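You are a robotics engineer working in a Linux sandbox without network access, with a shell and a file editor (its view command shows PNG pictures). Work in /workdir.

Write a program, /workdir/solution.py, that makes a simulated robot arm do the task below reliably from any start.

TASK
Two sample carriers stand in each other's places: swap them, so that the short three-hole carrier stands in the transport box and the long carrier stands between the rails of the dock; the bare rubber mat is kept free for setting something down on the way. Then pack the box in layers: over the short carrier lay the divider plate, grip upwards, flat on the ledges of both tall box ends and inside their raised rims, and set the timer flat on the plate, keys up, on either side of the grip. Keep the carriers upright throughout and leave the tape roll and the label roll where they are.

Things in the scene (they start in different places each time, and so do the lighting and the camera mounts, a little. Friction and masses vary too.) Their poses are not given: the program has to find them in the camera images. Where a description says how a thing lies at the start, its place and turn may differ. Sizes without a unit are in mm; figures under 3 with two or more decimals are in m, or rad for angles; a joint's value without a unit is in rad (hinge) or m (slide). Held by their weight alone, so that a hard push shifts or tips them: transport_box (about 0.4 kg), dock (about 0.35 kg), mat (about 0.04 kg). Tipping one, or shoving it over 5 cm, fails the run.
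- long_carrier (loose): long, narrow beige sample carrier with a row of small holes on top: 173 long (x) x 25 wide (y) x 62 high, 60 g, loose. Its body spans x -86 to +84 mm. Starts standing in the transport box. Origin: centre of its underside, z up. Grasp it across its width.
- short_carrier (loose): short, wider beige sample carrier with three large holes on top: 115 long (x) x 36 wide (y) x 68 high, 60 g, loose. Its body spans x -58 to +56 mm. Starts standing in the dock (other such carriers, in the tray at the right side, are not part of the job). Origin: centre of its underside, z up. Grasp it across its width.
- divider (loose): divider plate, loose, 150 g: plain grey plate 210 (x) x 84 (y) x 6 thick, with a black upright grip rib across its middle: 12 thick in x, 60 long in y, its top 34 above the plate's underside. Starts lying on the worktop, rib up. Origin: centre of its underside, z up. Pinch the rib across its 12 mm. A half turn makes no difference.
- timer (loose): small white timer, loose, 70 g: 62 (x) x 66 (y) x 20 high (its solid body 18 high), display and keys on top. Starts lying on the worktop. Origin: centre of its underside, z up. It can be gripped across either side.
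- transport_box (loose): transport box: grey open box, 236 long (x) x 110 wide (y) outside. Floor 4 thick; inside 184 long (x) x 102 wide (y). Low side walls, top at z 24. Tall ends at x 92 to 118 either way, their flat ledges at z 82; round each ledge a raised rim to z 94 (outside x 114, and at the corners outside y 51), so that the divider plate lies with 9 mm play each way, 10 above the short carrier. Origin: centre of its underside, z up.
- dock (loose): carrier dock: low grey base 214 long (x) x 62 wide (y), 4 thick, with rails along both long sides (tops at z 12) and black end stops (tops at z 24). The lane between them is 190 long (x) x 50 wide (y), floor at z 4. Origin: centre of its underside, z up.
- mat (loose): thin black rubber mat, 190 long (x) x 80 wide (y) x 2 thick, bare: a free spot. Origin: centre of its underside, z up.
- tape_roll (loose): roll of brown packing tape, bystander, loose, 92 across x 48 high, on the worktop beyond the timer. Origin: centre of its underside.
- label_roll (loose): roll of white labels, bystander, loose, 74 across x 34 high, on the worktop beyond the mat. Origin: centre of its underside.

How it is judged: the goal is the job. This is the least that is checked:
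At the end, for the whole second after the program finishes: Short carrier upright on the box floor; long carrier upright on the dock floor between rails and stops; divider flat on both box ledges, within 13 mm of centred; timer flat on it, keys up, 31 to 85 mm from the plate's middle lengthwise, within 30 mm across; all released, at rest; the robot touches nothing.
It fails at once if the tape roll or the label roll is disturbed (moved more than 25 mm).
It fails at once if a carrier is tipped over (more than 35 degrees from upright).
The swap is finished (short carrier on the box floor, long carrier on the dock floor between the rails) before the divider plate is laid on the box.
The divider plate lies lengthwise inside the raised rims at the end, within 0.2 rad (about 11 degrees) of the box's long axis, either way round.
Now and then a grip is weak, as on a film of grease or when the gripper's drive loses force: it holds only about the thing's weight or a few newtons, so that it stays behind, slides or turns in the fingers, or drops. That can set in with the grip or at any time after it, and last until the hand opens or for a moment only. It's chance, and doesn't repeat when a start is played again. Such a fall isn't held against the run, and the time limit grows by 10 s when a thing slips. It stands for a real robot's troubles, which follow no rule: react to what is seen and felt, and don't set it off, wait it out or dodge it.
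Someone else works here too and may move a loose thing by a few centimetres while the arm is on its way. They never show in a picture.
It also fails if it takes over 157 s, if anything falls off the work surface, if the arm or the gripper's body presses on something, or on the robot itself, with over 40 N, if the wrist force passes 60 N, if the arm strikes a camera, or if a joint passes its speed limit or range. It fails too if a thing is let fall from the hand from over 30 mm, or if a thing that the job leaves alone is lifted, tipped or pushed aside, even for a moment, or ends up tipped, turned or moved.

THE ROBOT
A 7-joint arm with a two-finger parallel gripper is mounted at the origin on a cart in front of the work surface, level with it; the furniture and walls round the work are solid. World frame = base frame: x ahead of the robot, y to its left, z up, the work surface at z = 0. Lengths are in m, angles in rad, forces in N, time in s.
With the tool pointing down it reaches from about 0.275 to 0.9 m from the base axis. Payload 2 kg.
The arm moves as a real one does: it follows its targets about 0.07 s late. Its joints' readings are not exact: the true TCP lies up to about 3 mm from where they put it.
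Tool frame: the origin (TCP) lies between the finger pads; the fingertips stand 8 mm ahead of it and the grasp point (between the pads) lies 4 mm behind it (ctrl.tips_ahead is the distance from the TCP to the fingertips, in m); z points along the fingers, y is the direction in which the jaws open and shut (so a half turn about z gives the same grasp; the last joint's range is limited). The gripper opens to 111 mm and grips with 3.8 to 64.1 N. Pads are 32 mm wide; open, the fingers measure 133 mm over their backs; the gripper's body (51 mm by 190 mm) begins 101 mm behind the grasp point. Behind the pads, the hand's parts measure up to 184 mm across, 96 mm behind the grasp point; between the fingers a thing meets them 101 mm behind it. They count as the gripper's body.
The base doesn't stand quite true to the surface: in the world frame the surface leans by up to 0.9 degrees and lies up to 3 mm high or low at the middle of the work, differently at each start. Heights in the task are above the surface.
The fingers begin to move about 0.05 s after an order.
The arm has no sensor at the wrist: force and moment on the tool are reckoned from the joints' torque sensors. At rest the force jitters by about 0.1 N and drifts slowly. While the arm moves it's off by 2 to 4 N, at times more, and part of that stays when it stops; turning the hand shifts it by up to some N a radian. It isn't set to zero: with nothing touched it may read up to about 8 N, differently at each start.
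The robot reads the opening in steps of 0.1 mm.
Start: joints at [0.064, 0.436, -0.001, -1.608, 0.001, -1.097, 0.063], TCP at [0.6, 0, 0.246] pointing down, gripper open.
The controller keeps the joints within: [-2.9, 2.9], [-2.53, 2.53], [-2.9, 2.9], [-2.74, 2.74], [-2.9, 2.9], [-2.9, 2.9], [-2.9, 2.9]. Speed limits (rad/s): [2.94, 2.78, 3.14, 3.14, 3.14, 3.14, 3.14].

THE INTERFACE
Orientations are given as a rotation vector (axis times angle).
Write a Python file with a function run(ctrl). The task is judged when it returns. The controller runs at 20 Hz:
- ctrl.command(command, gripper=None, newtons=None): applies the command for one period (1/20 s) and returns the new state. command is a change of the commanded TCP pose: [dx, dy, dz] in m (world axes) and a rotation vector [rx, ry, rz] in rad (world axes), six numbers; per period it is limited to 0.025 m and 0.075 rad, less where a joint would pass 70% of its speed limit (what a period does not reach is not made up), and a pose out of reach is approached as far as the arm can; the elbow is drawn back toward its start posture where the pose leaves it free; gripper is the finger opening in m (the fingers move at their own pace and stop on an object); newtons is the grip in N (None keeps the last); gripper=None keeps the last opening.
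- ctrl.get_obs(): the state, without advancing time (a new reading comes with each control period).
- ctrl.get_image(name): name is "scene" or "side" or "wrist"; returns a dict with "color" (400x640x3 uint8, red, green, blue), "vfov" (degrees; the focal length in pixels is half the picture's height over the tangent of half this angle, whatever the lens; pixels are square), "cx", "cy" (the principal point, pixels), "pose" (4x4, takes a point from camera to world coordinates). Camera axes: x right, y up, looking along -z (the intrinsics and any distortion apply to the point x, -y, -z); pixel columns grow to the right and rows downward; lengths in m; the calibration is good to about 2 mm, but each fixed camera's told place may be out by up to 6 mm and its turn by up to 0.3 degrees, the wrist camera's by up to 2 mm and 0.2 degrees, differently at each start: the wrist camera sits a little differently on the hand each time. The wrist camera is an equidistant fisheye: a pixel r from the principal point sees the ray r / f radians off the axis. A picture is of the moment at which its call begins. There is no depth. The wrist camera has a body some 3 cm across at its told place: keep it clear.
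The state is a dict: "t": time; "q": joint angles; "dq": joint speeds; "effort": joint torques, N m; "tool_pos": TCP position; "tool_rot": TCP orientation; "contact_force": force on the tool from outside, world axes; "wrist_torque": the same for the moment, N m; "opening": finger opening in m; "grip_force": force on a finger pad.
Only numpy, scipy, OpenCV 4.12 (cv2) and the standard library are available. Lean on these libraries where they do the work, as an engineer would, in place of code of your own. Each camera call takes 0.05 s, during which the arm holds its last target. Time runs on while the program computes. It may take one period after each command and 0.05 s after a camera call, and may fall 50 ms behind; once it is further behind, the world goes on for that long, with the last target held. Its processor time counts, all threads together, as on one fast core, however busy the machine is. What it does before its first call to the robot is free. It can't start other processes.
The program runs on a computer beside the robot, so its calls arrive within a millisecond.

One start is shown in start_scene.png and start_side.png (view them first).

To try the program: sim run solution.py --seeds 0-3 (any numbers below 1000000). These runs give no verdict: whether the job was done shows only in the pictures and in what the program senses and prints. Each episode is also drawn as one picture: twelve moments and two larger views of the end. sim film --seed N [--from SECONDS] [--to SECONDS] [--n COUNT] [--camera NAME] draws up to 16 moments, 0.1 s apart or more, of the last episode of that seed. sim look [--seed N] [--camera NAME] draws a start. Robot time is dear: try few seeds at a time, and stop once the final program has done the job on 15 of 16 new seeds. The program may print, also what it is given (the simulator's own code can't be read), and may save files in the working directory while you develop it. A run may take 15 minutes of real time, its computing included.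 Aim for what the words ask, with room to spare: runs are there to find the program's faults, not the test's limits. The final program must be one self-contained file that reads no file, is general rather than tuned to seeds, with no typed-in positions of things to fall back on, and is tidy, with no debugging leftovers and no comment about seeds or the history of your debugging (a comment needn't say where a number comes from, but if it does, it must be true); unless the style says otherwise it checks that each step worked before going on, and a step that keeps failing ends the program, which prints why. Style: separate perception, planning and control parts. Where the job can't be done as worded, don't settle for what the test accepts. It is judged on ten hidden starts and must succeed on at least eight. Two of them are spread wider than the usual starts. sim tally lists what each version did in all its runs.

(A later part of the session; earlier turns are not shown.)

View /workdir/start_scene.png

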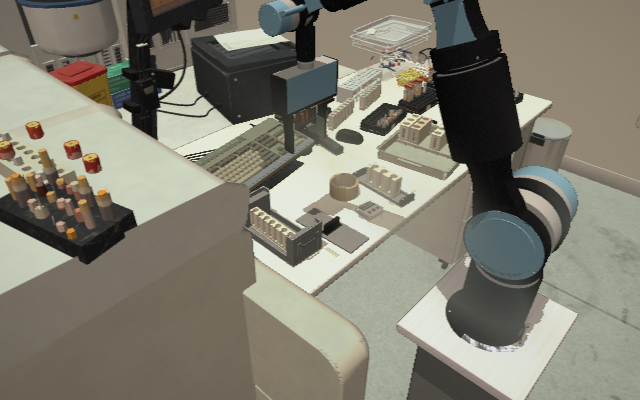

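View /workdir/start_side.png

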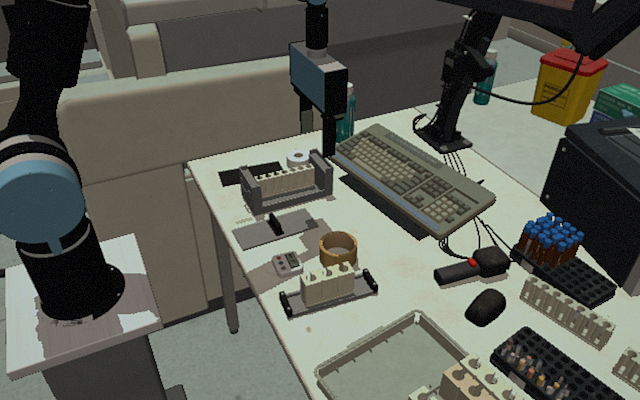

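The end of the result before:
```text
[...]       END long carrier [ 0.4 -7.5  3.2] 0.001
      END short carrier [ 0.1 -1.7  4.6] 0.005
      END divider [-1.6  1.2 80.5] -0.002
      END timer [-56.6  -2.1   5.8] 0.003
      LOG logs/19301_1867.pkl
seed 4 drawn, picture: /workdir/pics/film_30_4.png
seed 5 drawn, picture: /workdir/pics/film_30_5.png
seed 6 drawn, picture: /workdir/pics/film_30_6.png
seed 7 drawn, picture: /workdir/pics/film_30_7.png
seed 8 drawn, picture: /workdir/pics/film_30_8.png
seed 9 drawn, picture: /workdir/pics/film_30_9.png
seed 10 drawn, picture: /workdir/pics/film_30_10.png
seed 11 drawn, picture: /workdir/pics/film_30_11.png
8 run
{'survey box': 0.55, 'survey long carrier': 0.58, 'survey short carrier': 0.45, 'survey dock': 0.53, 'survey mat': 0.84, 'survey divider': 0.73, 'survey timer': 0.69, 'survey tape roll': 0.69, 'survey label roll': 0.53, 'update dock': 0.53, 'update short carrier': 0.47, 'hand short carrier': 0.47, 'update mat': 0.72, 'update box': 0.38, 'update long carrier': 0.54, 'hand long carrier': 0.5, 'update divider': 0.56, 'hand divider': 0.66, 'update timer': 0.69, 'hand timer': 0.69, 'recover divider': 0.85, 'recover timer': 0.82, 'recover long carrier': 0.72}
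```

```bash
cd /workdir; awk '/^seed 7: /,/LOG/' out.txt | tail -32 | cut -c1-150; python3 -c "
exec(open('lg.py').read())
L=load('logs/19176_1789.pkl')
for r in L['ticks'][::2]:
  if 69<r[0]<74.2: print('%.2f'%r[0],(r[1:4]*1e3).round(1),'tgt',(r[4:7]*1e3).round(1),'F',r[7:10].round(1),'op %.1f gf %.1f q7 %.2f'%(r[10]*1e3,r[11],r[12]))
print();ticks(load('logs/19271_1828.pkl'),17.7,19)
print();ticks(load('logs/19291_1858.pkl'),16.,17.2)
"; awk '/^seed 4: /,/LOG/' out.txt | sed -n 13,24p;awk '/^seed 10: /,/LOG/' out.txt | sed -n 13,44p
```

View /workdir/pics/film_30_7.png

```text
       60.4 update box v23 [ 0.544 -0.001  0.002] -0.07 s=0.64 e=110 d=[-0.5  0.1 -0. ] r=[-0.    -0.     0.001]
       60.4 update divider v23 [ 0.544 -0.002  0.083] -0.07 s=0.75 e=73 d=[ 0.1  1.  -1.6] r=[ 0.    -0.     0.001]
    [ 60.4 s] timer -> divider
       63.7 update timer v24 [0.418 0.138 0.003] 0.14 s=0.75 e=49 d=[ 2.2 -0.3  0. ] r=[ 0.    -0.    -0.014]
       65.4 update timer v25 [0.419 0.138 0.001] 0.14 s=0.74 e=48 d=[-0.  -0.6 -1.9] r=[-0.    -0.    -0.001]
       69.2 update timer v26 [0.418 0.139 0.002] 0.14 s=0.78 e=51 d=[-0.2  1.8  1. ] r=[-0.    -0.     0.001]
       70.9 update timer v27 [0.418 0.139 0.002] 0.13 s=0.75 e=48 d=[ 0.2 -0.4 -0.4] r=[-0.    -0.    -0.004]
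       73.4 down fingers [ 0.   0.  -0.2] F [-10.7  -0.6  25.8]
    [ 73.6 s] timer: the hand ran into something
       79.3 recover timer v28 [0.418 0.139 0.002] 0.14 s=0.82 e=97 
    [ 79.3 s] timer -> divider
       80.9 update timer v30 [0.419 0.138 0.002] 0.14 s=0.72 e=47 d=[ 0.2 -1.4  0.4] r=[-0.     0.    -0.001]
       82.1 update timer v31 [0.419 0.138 0.001] 0.14 s=0.76 e=50 d=[ 0.  -0.4 -1.1] r=[ 0.    -0.     0.001]
       85.9 update timer v32 [0.418 0.139 0.002] 0.14 s=0.76 e=50 d=[-0.2  1.5  1.2] r=[-0.    -0.    -0.001]
       87.6 update timer v33 [0.419 0.139 0.002] 0.14 s=0.76 e=50 d=[ 0.3 -0.3 -0.2] r=[-0.    -0.     0.001]
       90.0 down fingers [0.  0.  0.7] F [-4.2 -2.1 21.2]
       92.0 hand timer v34 [0.42  0.138 0.141] 0.14 s=0.78 e=51 d=[ 0.8 -0.8 -1.7] r=[-0.029  0.     0.001]
       95.2 hand timer v35 [0.487 0.002 0.138] -1.64 s=0.79 e=52 d=[ 0.8 -1.  -2. ] r=[-0.027  0.     0.001]
       95.2 update box v35 [ 0.547 -0.     0.003] -0.07 s=0.50 e=47 d=[2.7 1.  0.7] r=[-0.    -0.     0.001]
       95.2 update divider v35 [ 0.546 -0.001  0.082] -0.07 s=0.74 e=64 d=[ 1.3  1.1 -0.7] r=[0. 0. 0.]
       97.7 down thing [ 0.8 -0.   2. ] F [ 0.4 -1.9 12.7]
       99.6 update box v36 [ 0.546 -0.     0.003] -0.07 s=0.61 e=90 d=[-0.8 -0.1 -0. ] r=[-0.    -0.    -0.002]
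       99.6 update divider v36 [ 0.546 -0.001  0.082] -0.07 s=0.75 e=83 d=[ 0.7 -0.1 -0.1] r=[-0.     0.     0.003]
       99.6 update timer v36 [0.49  0.003 0.089] -1.64 s=0.69 e=43 d=[0.6 0.7 0.9] r=[-0.    -0.    -0.003]
       100.9 update dock v37 [0.539 0.255 0.005] 0.11 s=0.62 e=82 d=[-0.1  1.4 -0.7] r=[-0. -0.  0.]
       100.9 update long carrier v37 [0.539 0.254 0.008] 0.11 s=0.57 e=56 d=[ 0.1  1.3 -1. ] r=[-0.     0.    -0.001]
    [100.9 s] done
      END long carrier [ 0.2 -0.8  2.8] 0.004
      END short carrier [0.3 0.3 3.8] -0.0
      END divider [-0.1  0.9 78.9] 0.001
      END timer [-56.2  -0.3   7. ] 1.567
      LOG logs/19176_1789.pkl
69.08 [419.  137.3 153.6] tgt [418.5 137.3 153.3] F [-3.  -3.1 -0.1] op 111.0 gf 0.0 q7 -1.29
69.18 [419.1 137.3 153.6] tgt [418.5 137.3 153.3] F [-2.9 -3.1 -0. ] op 111.0 gf 0.0 q7 -1.30
69.33 [419.  137.4 153.5] tgt [418.5 137.3 152.4] F [-3.  -3.1  0.4] op 104.7 gf 0.0 q7 -1.30
69.43 [419.4 137.4 152.1] tgt [418.5 137.4 147.5] F [-3.2 -3.   1.3] op 90.3 gf 0.0 q7 -1.30
69.53 [420.8 137.9 146. ] tgt [418.4 137.6 136.9] F [-2.1 -3.3  1. ] op 88.3 gf 0.0 q7 -1.31
69.63 [420.2 138.1 133. ] tgt [418.4 137.8 121.1] F [-2.5 -3.1  0.6] op 88.1 gf 0.0 q7 -1.31
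69.73 [419.7 138.3 115.1] tgt [418.3 138.1 101.8] F [-2.8 -2.7  1.1] op 88.0 gf 0.0 q7 -1.31
69.83 [419.2 138.4  94.8] tgt [418.2 138.4  81.9] F [-2.4 -2.2  0. ] op 88.0 gf 0.0 q7 -1.31
69.93 [418.5 138.5  74.5] tgt [418.1 138.7  64.1] F [-2.9 -2.2 -0.2] op 88.0 gf 0.0 q7 -1.31
70.03 [417.7 138.5  57.2] tgt [418.1 138.9  50.7] F [-3.4 -2.3 -0.9] op 88.0 gf 0.0 q7 -1.31
70.13 [417.2 138.5  45.2] tgt [418. 139.  43.] F [-3.1 -2.1 -0.4] op 88.0 gf 0.0 q7 -1.32
70.23 [417.2 138.6  39.9] tgt [418.  139.   40.5] F [-3.3 -2.1 -0. ] op 88.0 gf 0.0 q7 -1.32
70.33 [417.6 138.6  39.7] tgt [418.  139.   40.4] F [-3.1 -2.2  0.4] op 88.0 gf 0.0 q7 -1.32
70.43 [417.9 138.7  40.6] tgt [418.  139.   40.4] F [-3.3 -2.2  0.4] op 88.0 gf 0.0 q7 -1.33
70.53 [418.6 139.   41.2] tgt [418.  139.   40.4] F [-3.1 -2.   0. ] op 88.0 gf 0.0 q7 -1.33
70.63 [419.1 139.2  41.6] tgt [418.  139.   40.4] F [-2.8 -2.   0. ] op 88.0 gf 0.0 q7 -1.34
70.73 [419.2 139.3  41.7] tgt [418.  139.   40.4] F [-2.9 -1.9  0.1] op 88.0 gf 0.0 q7 -1.34
70.83 [418.9 139.2  41.3] tgt [418.  139.   40.4] F [-3.1 -1.7  0. ] op 88.0 gf 0.0 q7 -1.34
70.98 [418.6 139.   40.8] tgt [418.  139.   40.4] F [-2.9 -1.4  0.1] op 88.0 gf 0.0 q7 -1.35
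71.08 [418.6 139.   40.7] tgt [418.3 138.7  40.4] F [-2.6 -1.2  0.4] op 88.0 gf 0.0 q7 -1.35
71.18 [418.8 138.6  40.7] tgt [418.3 138.7  40.3] F [-2.7 -1.3  0.3] op 88.0 gf 0.0 q7 -1.35
71.28 [418.7 138.5  40.4] tgt [418.3 138.7  38.7] F [-2.6 -1.1  0.8] op 88.0 gf 0.0 q7 -1.35
71.38 [419.  138.8  38.4] tgt [418.3 138.7  34.6] F [-2.9 -1.5  0.9] op 88.0 gf 0.0 q7 -1.36
71.48 [420.  139.2  33.5] tgt [418.3 138.7  28.7] F [-3.3 -1.2  0.8] op 88.0 gf 0.0 q7 -1.36
71.58 [419.3 138.9  26.6] tgt [418.3 138.7  22.7] F [-3.7 -1.8  1.1] op 88.0 gf 0.0 q7 -1.37
71.68 [418.3 138.5  20.3] tgt [418.3 138.7  18.6] F [-2.9 -2.4  0.7] op 88.0 gf 0.0 q7 -1.37
71.78 [418.  138.3  16.8] tgt [418.3 138.7  17.1] F [-3.1 -2.7  0.6] op 88.0 gf 0.0 q7 -1.37
71.88 [418.  138.2  16.4] tgt [418.3 138.7  17. ] F [-2.9 -2.6  0.9] op 88.0 gf 0.0 q7 -1.38
71.98 [417.8 138.2  16.5] tgt [418.3 138.7  17. ] F [-2.9 -2.6  0.9] op 88.0 gf 0.0 q7 -1.38
72.08 [418.  138.3  16.9] tgt [418.3 138.7  17. ] F [-3.2 -2.5  0.7] op 88.0 gf 0.0 q7 -1.38
72.18 [418.6 138.6  17.2] tgt [418.3 138.7  17. ] F [-3.3 -3.   0.5] op 88.0 gf 0.0 q7 -1.38
72.28 [419.  138.7  17.4] tgt [418.3 138.7  17. ] F [-3.3 -2.8  0.5] op 88.0 gf 0.0 q7 -1.39
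72.38 [419.  138.7  17.6] tgt [418.3 138.7  17. ] F [-3.3 -2.9  0.4] op 88.0 gf 0.0 q7 -1.39
72.48 [419.1 138.8  17.8] tgt [418.3 138.7  16.5] F [-3.4 -3.   0.3] op 88.0 gf 0.0 q7 -1.39
72.58 [418.9 138.7  17.4] tgt [418.3 138.7  15.6] F [-3.9 -3.   0.7] op 88.0 gf 0.0 q7 -1.39
72.68 [418.7 138.7  16.1] tgt [418.3 138.7  14.7] F [-3.6 -2.8  0.4] op 88.0 gf 0.0 q7 -1.40
72.78 [418.6 138.6  14.8] tgt [418.3 138.7  13.8] F [-3.8 -2.7  0.3] op 88.0 gf 0.0 q7 -1.40
72.88 [418.6 138.6  13.7] tgt [418.3 138.7  12.9] F [-3.7 -2.7  0.6] op 88.0 gf 0.0 q7 -1.40
72.98 [418.6 138.6  12.9] tgt [418.3 138.7  12. ] F [-3.5 -2.5  0.4] op 88.0 gf 0.0 q7 -1.40
73.08 [418.7 138.6  12. ] tgt [418.3 138.7  11.1] F [-3.5 -2.3  0.5] op 88.0 gf 0.0 q7 -1.40
73.18 [418.7 138.6  11.1] tgt [418.3 138.7  10.2] F [-3.5 -2.4  0.3] op 88.0 gf 0.0 q7 -1.41
73.28 [418.7 138.6  10.2] tgt [418.3 138.7   9.3] F [-3.5 -2.1  0.2] op 88.0 gf 0.0 q7 -1.41
73.38 [418.8 138.6   9.7] tgt [418.3 138.7  10.4] F [-10.7  -0.6  25.8] op 88.0 gf 12.7 q7 -1.41
73.48 [418.9 138.7  10.1] tgt [418.8 138.6   9.9] F [-4.  -1.9  0.1] op 88.0 gf 0.0 q7 -1.41
73.58 [419.5 139.1  10.2] tgt [418.8 138.6   9.9] F [-3.9 -2.  -0.2] op 88.0 gf 0.0 q7 -1.41
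73.68 [419.3 138.9  10.3] tgt [418.8 138.6  11.3] F [-3.8 -1.9 -0.4] op 88.0 gf 0.0 q7 -1.42
73.78 [418.1 137.8  12.2] tgt [418.8 138.6  19.4] F [-4.  -1.7 -1.6] op 88.0 gf 0.0 q7 -1.42
73.88 [416.9 137.3  22.3] tgt [418.8 138.6  36.4] F [-3.3 -2.2 -1.9] op 88.0 gf 0.0 q7 -1.42
73.98 [417.2 137.5  42.6] tgt [418.8 138.6  60.7] F [-2.2 -2.1 -1.5] op 88.0 gf 0.0 q7 -1.41
74.08 [418.  137.9  69.9] tgt [418.8 138.6  88.7] F [-3.2 -0.9 -0.3] op 88.0 gf 0.0 q7 -1.40
74.18 [418.9 138.5  99.4] tgt [418.8 138.6 115.4] F [-2.8 -2.3  0.3] op 88.0 gf 0.0 q7 -1.39

17.74 [ 488.1 -193.6   49.7] tgt [ 487.6 -193.5   48.9] F [1.  0.2 2. ] op 36.0 gf 15.0
17.79 [ 488.1 -193.5   49.3] tgt [ 487.6 -193.5   48.5] F [ 0.8 -0.1  2.2] op 36.0 gf 15.0
17.84 [ 488.1 -193.5   48.8] tgt [ 487.6 -193.5   48. ] F [ 1.1 -0.3  2.1] op 36.0 gf 15.0
17.89 [ 488.1 -193.5   48.4] tgt [ 487.6 -193.5   47.6] F [ 1.1 -0.4  2.1] op 36.0 gf 15.0
17.94 [ 488.1 -193.5   48. ] tgt [ 487.6 -193.5   47.1] F [ 1.2 -0.   4.2] op 36.0 gf 15.0
17.99 [ 488.1 -193.5   47.6] tgt [ 487.6 -193.5   46.7] F [ 1.  -0.   4.3] op 36.0 gf 15.0
18.04 [ 488.2 -193.5   47.2] tgt [ 487.6 -193.5   46.2] F [1.1 0.4 4.2] op 36.0 gf 15.0
18.09 [ 488.2 -193.5   46.8] tgt [ 487.6 -193.5   45.8] F [1.2 0.3 4.2] op 36.0 gf 15.0
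18.14 [ 488.2 -193.5   46.3] tgt [ 487.6 -193.5   45.3] F [1.1 0.3 4.2] op 36.0 gf 15.0
18.19 [ 488.2 -193.5   45.8] tgt [ 487.6 -193.5   44.9] F [1.1 0.4 4.1] op 36.0 gf 15.0
18.24 [ 488.1 -193.5   45.3] tgt [ 487.6 -193.5   44.4] F [1.7 0.3 4.1] op 36.0 gf 15.0
18.29 [ 488.1 -193.5   44.9] tgt [ 487.6 -193.5   44. ] F [1.7 0.5 4.1] op 36.0 gf 15.0
18.34 [ 488.1 -193.5   44.4] tgt [ 487.6 -193.5   43.5] F [1.7 0.4 3.8] op 36.0 gf 15.0
18.39 [ 488.1 -193.5   43.9] tgt [ 487.6 -193.5   43.1] F [1.7 0.3 3.8] op 36.0 gf 15.0
18.44 [ 488.1 -193.5   43.5] tgt [ 487.6 -193.5   42.6] F [1.9 0.4 3.8] op 36.0 gf 15.0
18.49 [ 488.1 -193.5   43. ] tgt [ 487.6 -193.5   42.2] F [1.8 0.3 4.2] op 36.0 gf 15.0
18.54 [ 488.  -193.5   42.6] tgt [ 487.6 -193.5   41.7] F [1.9 0.3 4.2] op 36.0 gf 15.0
18.59 [ 488.  -193.5   42.1] tgt [ 487.6 -193.5   41.3] F [1.9 0.3 3.9] op 36.0 gf 15.0
18.64 [ 488.  -193.5   41.7] tgt [ 487.6 -193.5   40.8] F [1.9 0.3 3.9] op 36.0 gf 15.0
18.69 [ 488.  -193.5   41.2] tgt [ 487.6 -193.5   40.4] F [2.  0.2 3.7] op 36.0 gf 15.0
18.74 [ 488.  -193.5   40.8] tgt [ 487.6 -193.5   39.9] F [1.8 0.6 3.9] op 36.0 gf 15.0
18.79 [ 488.  -193.5   40.3] tgt [ 487.6 -193.5   39.5] F [1.6 0.4 3.8] op 36.0 gf 15.0
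18.84 [ 488.  -193.5   39.9] tgt [ 487.6 -193.5   39. ] F [1.4 0.5 3.9] op 36.0 gf 15.0
18.89 [ 488.  -193.5   39.4] tgt [ 487.6 -193.5   38.6] F [1.5 0.7 4. ] op 36.0 gf 15.0
18.94 [ 488.  -193.5   39. ] tgt [ 487.6 -193.5   38.6] F [1.5 0.4 3.9] op 36.0 gf 15.0
18.99 [ 488.  -193.5   38.9] tgt [ 487.6 -193.5   38.6] F [ 0.7  2.8 18.7] op 36.0 gf 15.0

16.04 [513.    4.   50.1] tgt [512.8   4.4  49. ] F [0.7 4.6 2.4] op 36.0 gf 15.0
16.09 [512.9   4.   49.5] tgt [512.8   4.4  48.5] F [0.8 4.8 2.5] op 36.0 gf 15.0
16.14 [512.9   4.1  49. ] tgt [512.8   4.4  48.1] F [0.6 4.8 2.4] op 36.0 gf 15.0
16.19 [512.9   4.1  48.6] tgt [512.8   4.4  47.6] F [0.8 4.9 4. ] op 36.0 gf 15.0
16.24 [513.    4.2  48.2] tgt [512.8   4.4  47.2] F [0.5 4.6 4.3] op 36.0 gf 15.0
16.29 [513.1   4.2  47.8] tgt [512.8   4.4  46.7] F [0.7 4.6 4.3] op 36.0 gf 15.0
16.34 [513.1   4.2  47.4] tgt [512.8   4.4  46.3] F [0.9 4.7 4.1] op 36.0 gf 15.0
16.39 [513.1   4.2  46.9] tgt [512.8   4.4  45.8] F [1.1 4.6 4.4] op 36.0 gf 15.0
16.44 [513.1   4.2  46.5] tgt [512.8   4.4  45.4] F [1.2 4.6 4.4] op 36.0 gf 15.0
16.49 [513.1   4.2  46. ] tgt [512.8   4.4  44.9] F [1.3 4.8 4.5] op 36.0 gf 15.0
16.54 [513.    4.2  45.5] tgt [512.8   4.4  44.5] F [1.  4.6 4.3] op 36.0 gf 15.0
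16.59 [513.    4.2  45. ] tgt [512.8   4.4  44. ] F [1.2 4.4 4.3] op 36.0 gf 15.0
16.64 [513.    4.2  44.6] tgt [512.8   4.4  43.6] F [1.2 4.4 4.5] op 36.0 gf 15.0
16.69 [512.9   4.2  44.1] tgt [512.8   4.4  43.1] F [1.1 4.5 4.6] op 36.0 gf 15.0
16.74 [512.9   4.2  43.6] tgt [512.8   4.4  42.7] F [1.1 4.5 4.7] op 36.0 gf 15.0
16.79 [512.9   4.2  43.2] tgt [512.8   4.4  42.2] F [1.1 4.4 4.8] op 36.0 gf 15.0
16.84 [512.9   4.2  42.7] tgt [512.8   4.4  41.8] F [1.1 4.1 5. ] op 36.0 gf 15.0
16.89 [512.9   4.2  42.3] tgt [512.8   4.4  41.3] F [1.  4.2 5. ] op 36.0 gf 15.0
16.94 [512.9   4.3  41.8] tgt [512.8   4.4  40.9] F [1.2 4.3 5.2] op 36.0 gf 15.0
16.99 [512.9   4.3  41.4] tgt [512.8   4.4  40.4] F [1.2 3.8 5.2] op 36.0 gf 15.0
17.04 [512.9   4.3  40.9] tgt [512.8   4.4  40. ] F [0.9 4.2 5.1] op 36.0 gf 15.0
17.09 [512.9   4.3  40.5] tgt [512.8   4.4  39.5] F [0.9 4.1 5.2] op 36.0 gf 15.0
17.14 [512.9   4.3  40. ] tgt [512.8   4.4  39.1] F [0.8 4.  5.1] op 36.0 gf 15.0
17.19 [512.9   4.3  39.6] tgt [512.8   4.4  39.1] F [0.8 4.  5.2] op 36.0 gf 15.0
    [  6.7 s] short carrier -> mat
       10.2 update dock v4 [ 0.591 -0.211  0.004] -0.08 s=0.62 e=74 d=[-2.1 -2.3  3.8] r=[-0.     0.    -0.002]
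       10.2 update short carrier v4 [ 0.612 -0.214  0.006] -0.08 s=0.66 e=54 d=[-2.4 -2.9  1.5] r=[ 0.     0.    -0.006]
       11.0 update dock v5 [ 0.591 -0.212  0.005] -0.08 s=0.64 e=67 d=[-0.  -0.4  0.8] r=[-0.  0. -0.]
       11.0 update short carrier v5 [ 0.612 -0.215  0.007] -0.08 s=0.56 e=37 d=[ 0.3 -0.9  1.3] r=[-0.     0.     0.007]
       13.9 hand short carrier v6 [ 0.611 -0.216  0.118] -0.08 s=0.51 e=23 d=[-1.1 -0.9 -0.7] r=[0.002 0.014 0.   ]
       16.8 hand short carrier v7 [0.558 0.308 0.115] -0.14 s=0.52 e=24 d=[ 0.6 -1.  -5.8] r=[ 0.002 -0.009  0.002]
       16.8 update mat v7 [0.563 0.325 0.002] -0.14 s=0.72 e=28 d=[ 2.9 -1.7 -0.8] r=[-0.  0. -0.]
       19.2 down thing [0.7 0.1 4.8] F [-5.5  0.3 12. ]
       20.8 update short carrier v8 [0.561 0.307 0.004] -0.14 s=0.66 e=58 d=[ 0.6 -0.  -1.6] r=[-0.    -0.     0.003]
    [ 20.8 s] long carrier -> dock
       21.8 update box v9 [0.563 0.191 0.002] -0.11 s=0.68 e=116 d=[ 2.5 -2.3 -0.3] r=[-0.     0.    -0.002]
    [  6.7 s] short carrier -> mat
       9.7 update dock v4 [ 0.599 -0.163 -0.001] 0.12 s=0.66 e=92 d=[-1.8 -2.4  1.2] r=[-0.    -0.    -0.003]
       9.7 update short carrier v4 [ 0.588 -0.164  0.004] 0.13 s=0.60 e=46 d=[-1.7 -2.7  2. ] r=[ 0.     0.    -0.005]
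       10.6 update dock v5 [ 0.599 -0.164  0.001] 0.12 s=0.60 e=62 d=[-0.6 -0.6  1.9] r=[ 0.  0. -0.]
       10.6 update short carrier v5 [ 0.588 -0.164  0.005] 0.13 s=0.53 e=34 d=[-0.1 -0.5  0.5] r=[0.    0.    0.001]
       13.0 hand short carrier v6 [ 0.589 -0.165  0.058] 0.13 s=0.53 e=24 d=[-1.5  0.2 -0.1] r=[-0.     0.021  0.001]
       14.3 hand short carrier v7 [0.51  0.006 0.058] 0.15 s=0.52 e=24 d=[-1.3  0.1 -0.2] r=[0.    0.018 0.   ]
       14.3 update mat v7 [0.513 0.005 0.001] 0.15 s=0.75 e=32 d=[ 0.1 -2.5 -0.2] r=[-0.     0.    -0.001]
       17.1 down thing [ 0.1 -0.1 -7. ] F [0.8 4.  5.1]
       18.8 update short carrier v8 [0.512 0.006 0.003] 0.15 s=0.63 e=50 d=[-0.3  1.1  0.6] r=[0.    0.    0.002]
    [ 18.8 s] long carrier -> dock
       20.8 update box v9 [0.586 0.301 0.003] -0.09 s=0.63 e=104 d=[ 3.1 -2.3 -2.2] r=[-0.     0.     0.004]
       20.8 update long carrier v9 [0.585 0.281 0.006] -0.15 s=0.62 e=65 d=[ 2.3 -1.8 -2.4] r=[-0.    -0.     0.001]
       21.7 update box v10 [0.586 0.3   0.002] -0.09 s=0.62 e=83 d=[ 0.3 -0.6 -0.8] r=[-0.     0.     0.001]
       21.7 update long carrier v10 [0.585 0.281 0.006] -0.15 s=0.60 e=51 d=[ 0.2 -0.5 -0.4] r=[-0.     0.    -0.001]
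       24.7 hand long carrier v11 [0.586 0.281 0.119] -0.15 s=0.58 e=37 d=[1.1 0.3 0.2] r=[-0.001 -0.012 -0.001]
       27.2 hand long carrier v12 [ 0.6   -0.163  0.112] 0.12 s=0.56 e=35 d=[0.9 0.3 0.1] r=[-0.001 -0.01  -0.   ]
       27.2 update dock v12 [ 0.6   -0.164  0.001] 0.12 s=0.57 e=42 d=[ 0.6  0.1 -0.6] r=[-0.     0.     0.003]
       30.1 down thing [ 0.1 -0.1 -1.2] F [-1.5  6.8 18.1]
       31.7 update dock v13 [ 0.6   -0.163  0.001] 0.12 s=0.63 e=83 d=[0.1 0.4 0. ] r=[ 0.    -0.    -0.003]
       31.7 update long carrier v13 [ 0.6   -0.163  0.004] 0.12 s=0.56 e=55 d=[ 0.4  1.1 -0.7] r=[-0.  0. -0.]
    [ 31.7 s] short carrier -> box
       33.0 update short carrier v14 [0.512 0.006 0.004] 0.15 s=0.63 e=50 d=[0.2 0.  0.2] r=[ 0.     0.    -0.002]
       33.9 update short carrier v15 [0.513 0.006 0.005] 0.15 s=0.60 e=41 d=[ 0.4 -0.6  1.1] r=[0.    0.    0.002]
       36.8 hand short carrier v16 [0.512 0.006 0.115] 0.15 s=0.51 e=23 d=[-1.3  0.3  0. ] r=[-0.     0.019  0.   ]
       38.5 hand short carrier v17 [0.584 0.3   0.115] -0.09 s=0.55 e=25 d=[-1.7  0.1 -3.3] r=[-0.     0.02   0.001]
       38.5 update box v17 [0.586 0.301 0.002] -0.09 s=0.63 e=89 d=[-0.1  0.6  0.4] r=[-0.  0. -0.]
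       40.9 down thing [ 0.2 -0.   4. ] F [-1.7  6.1 17.3]
       42.6 update box v18 [0.586 0.301 0.003] -0.09 s=0.66 e=111 d=[-0.1  0.   0.5] r=[-0.     0.    -0.001]
       42.6 update short carrier v18 [0.586 0.302 0.007] -0.09 s=0.58 e=44 d=[-0.6  1.3  0.9] r=[0.    0.    0.001]
    [ 42.6 s] divider -> box
       46.1 update divider v19 [ 0.492 -0.296 -0.   ] 0.14 s=0.81 e=86 d=[-1.7 -2.6  3.2] r=[ 0.     0.    -0.001]
```

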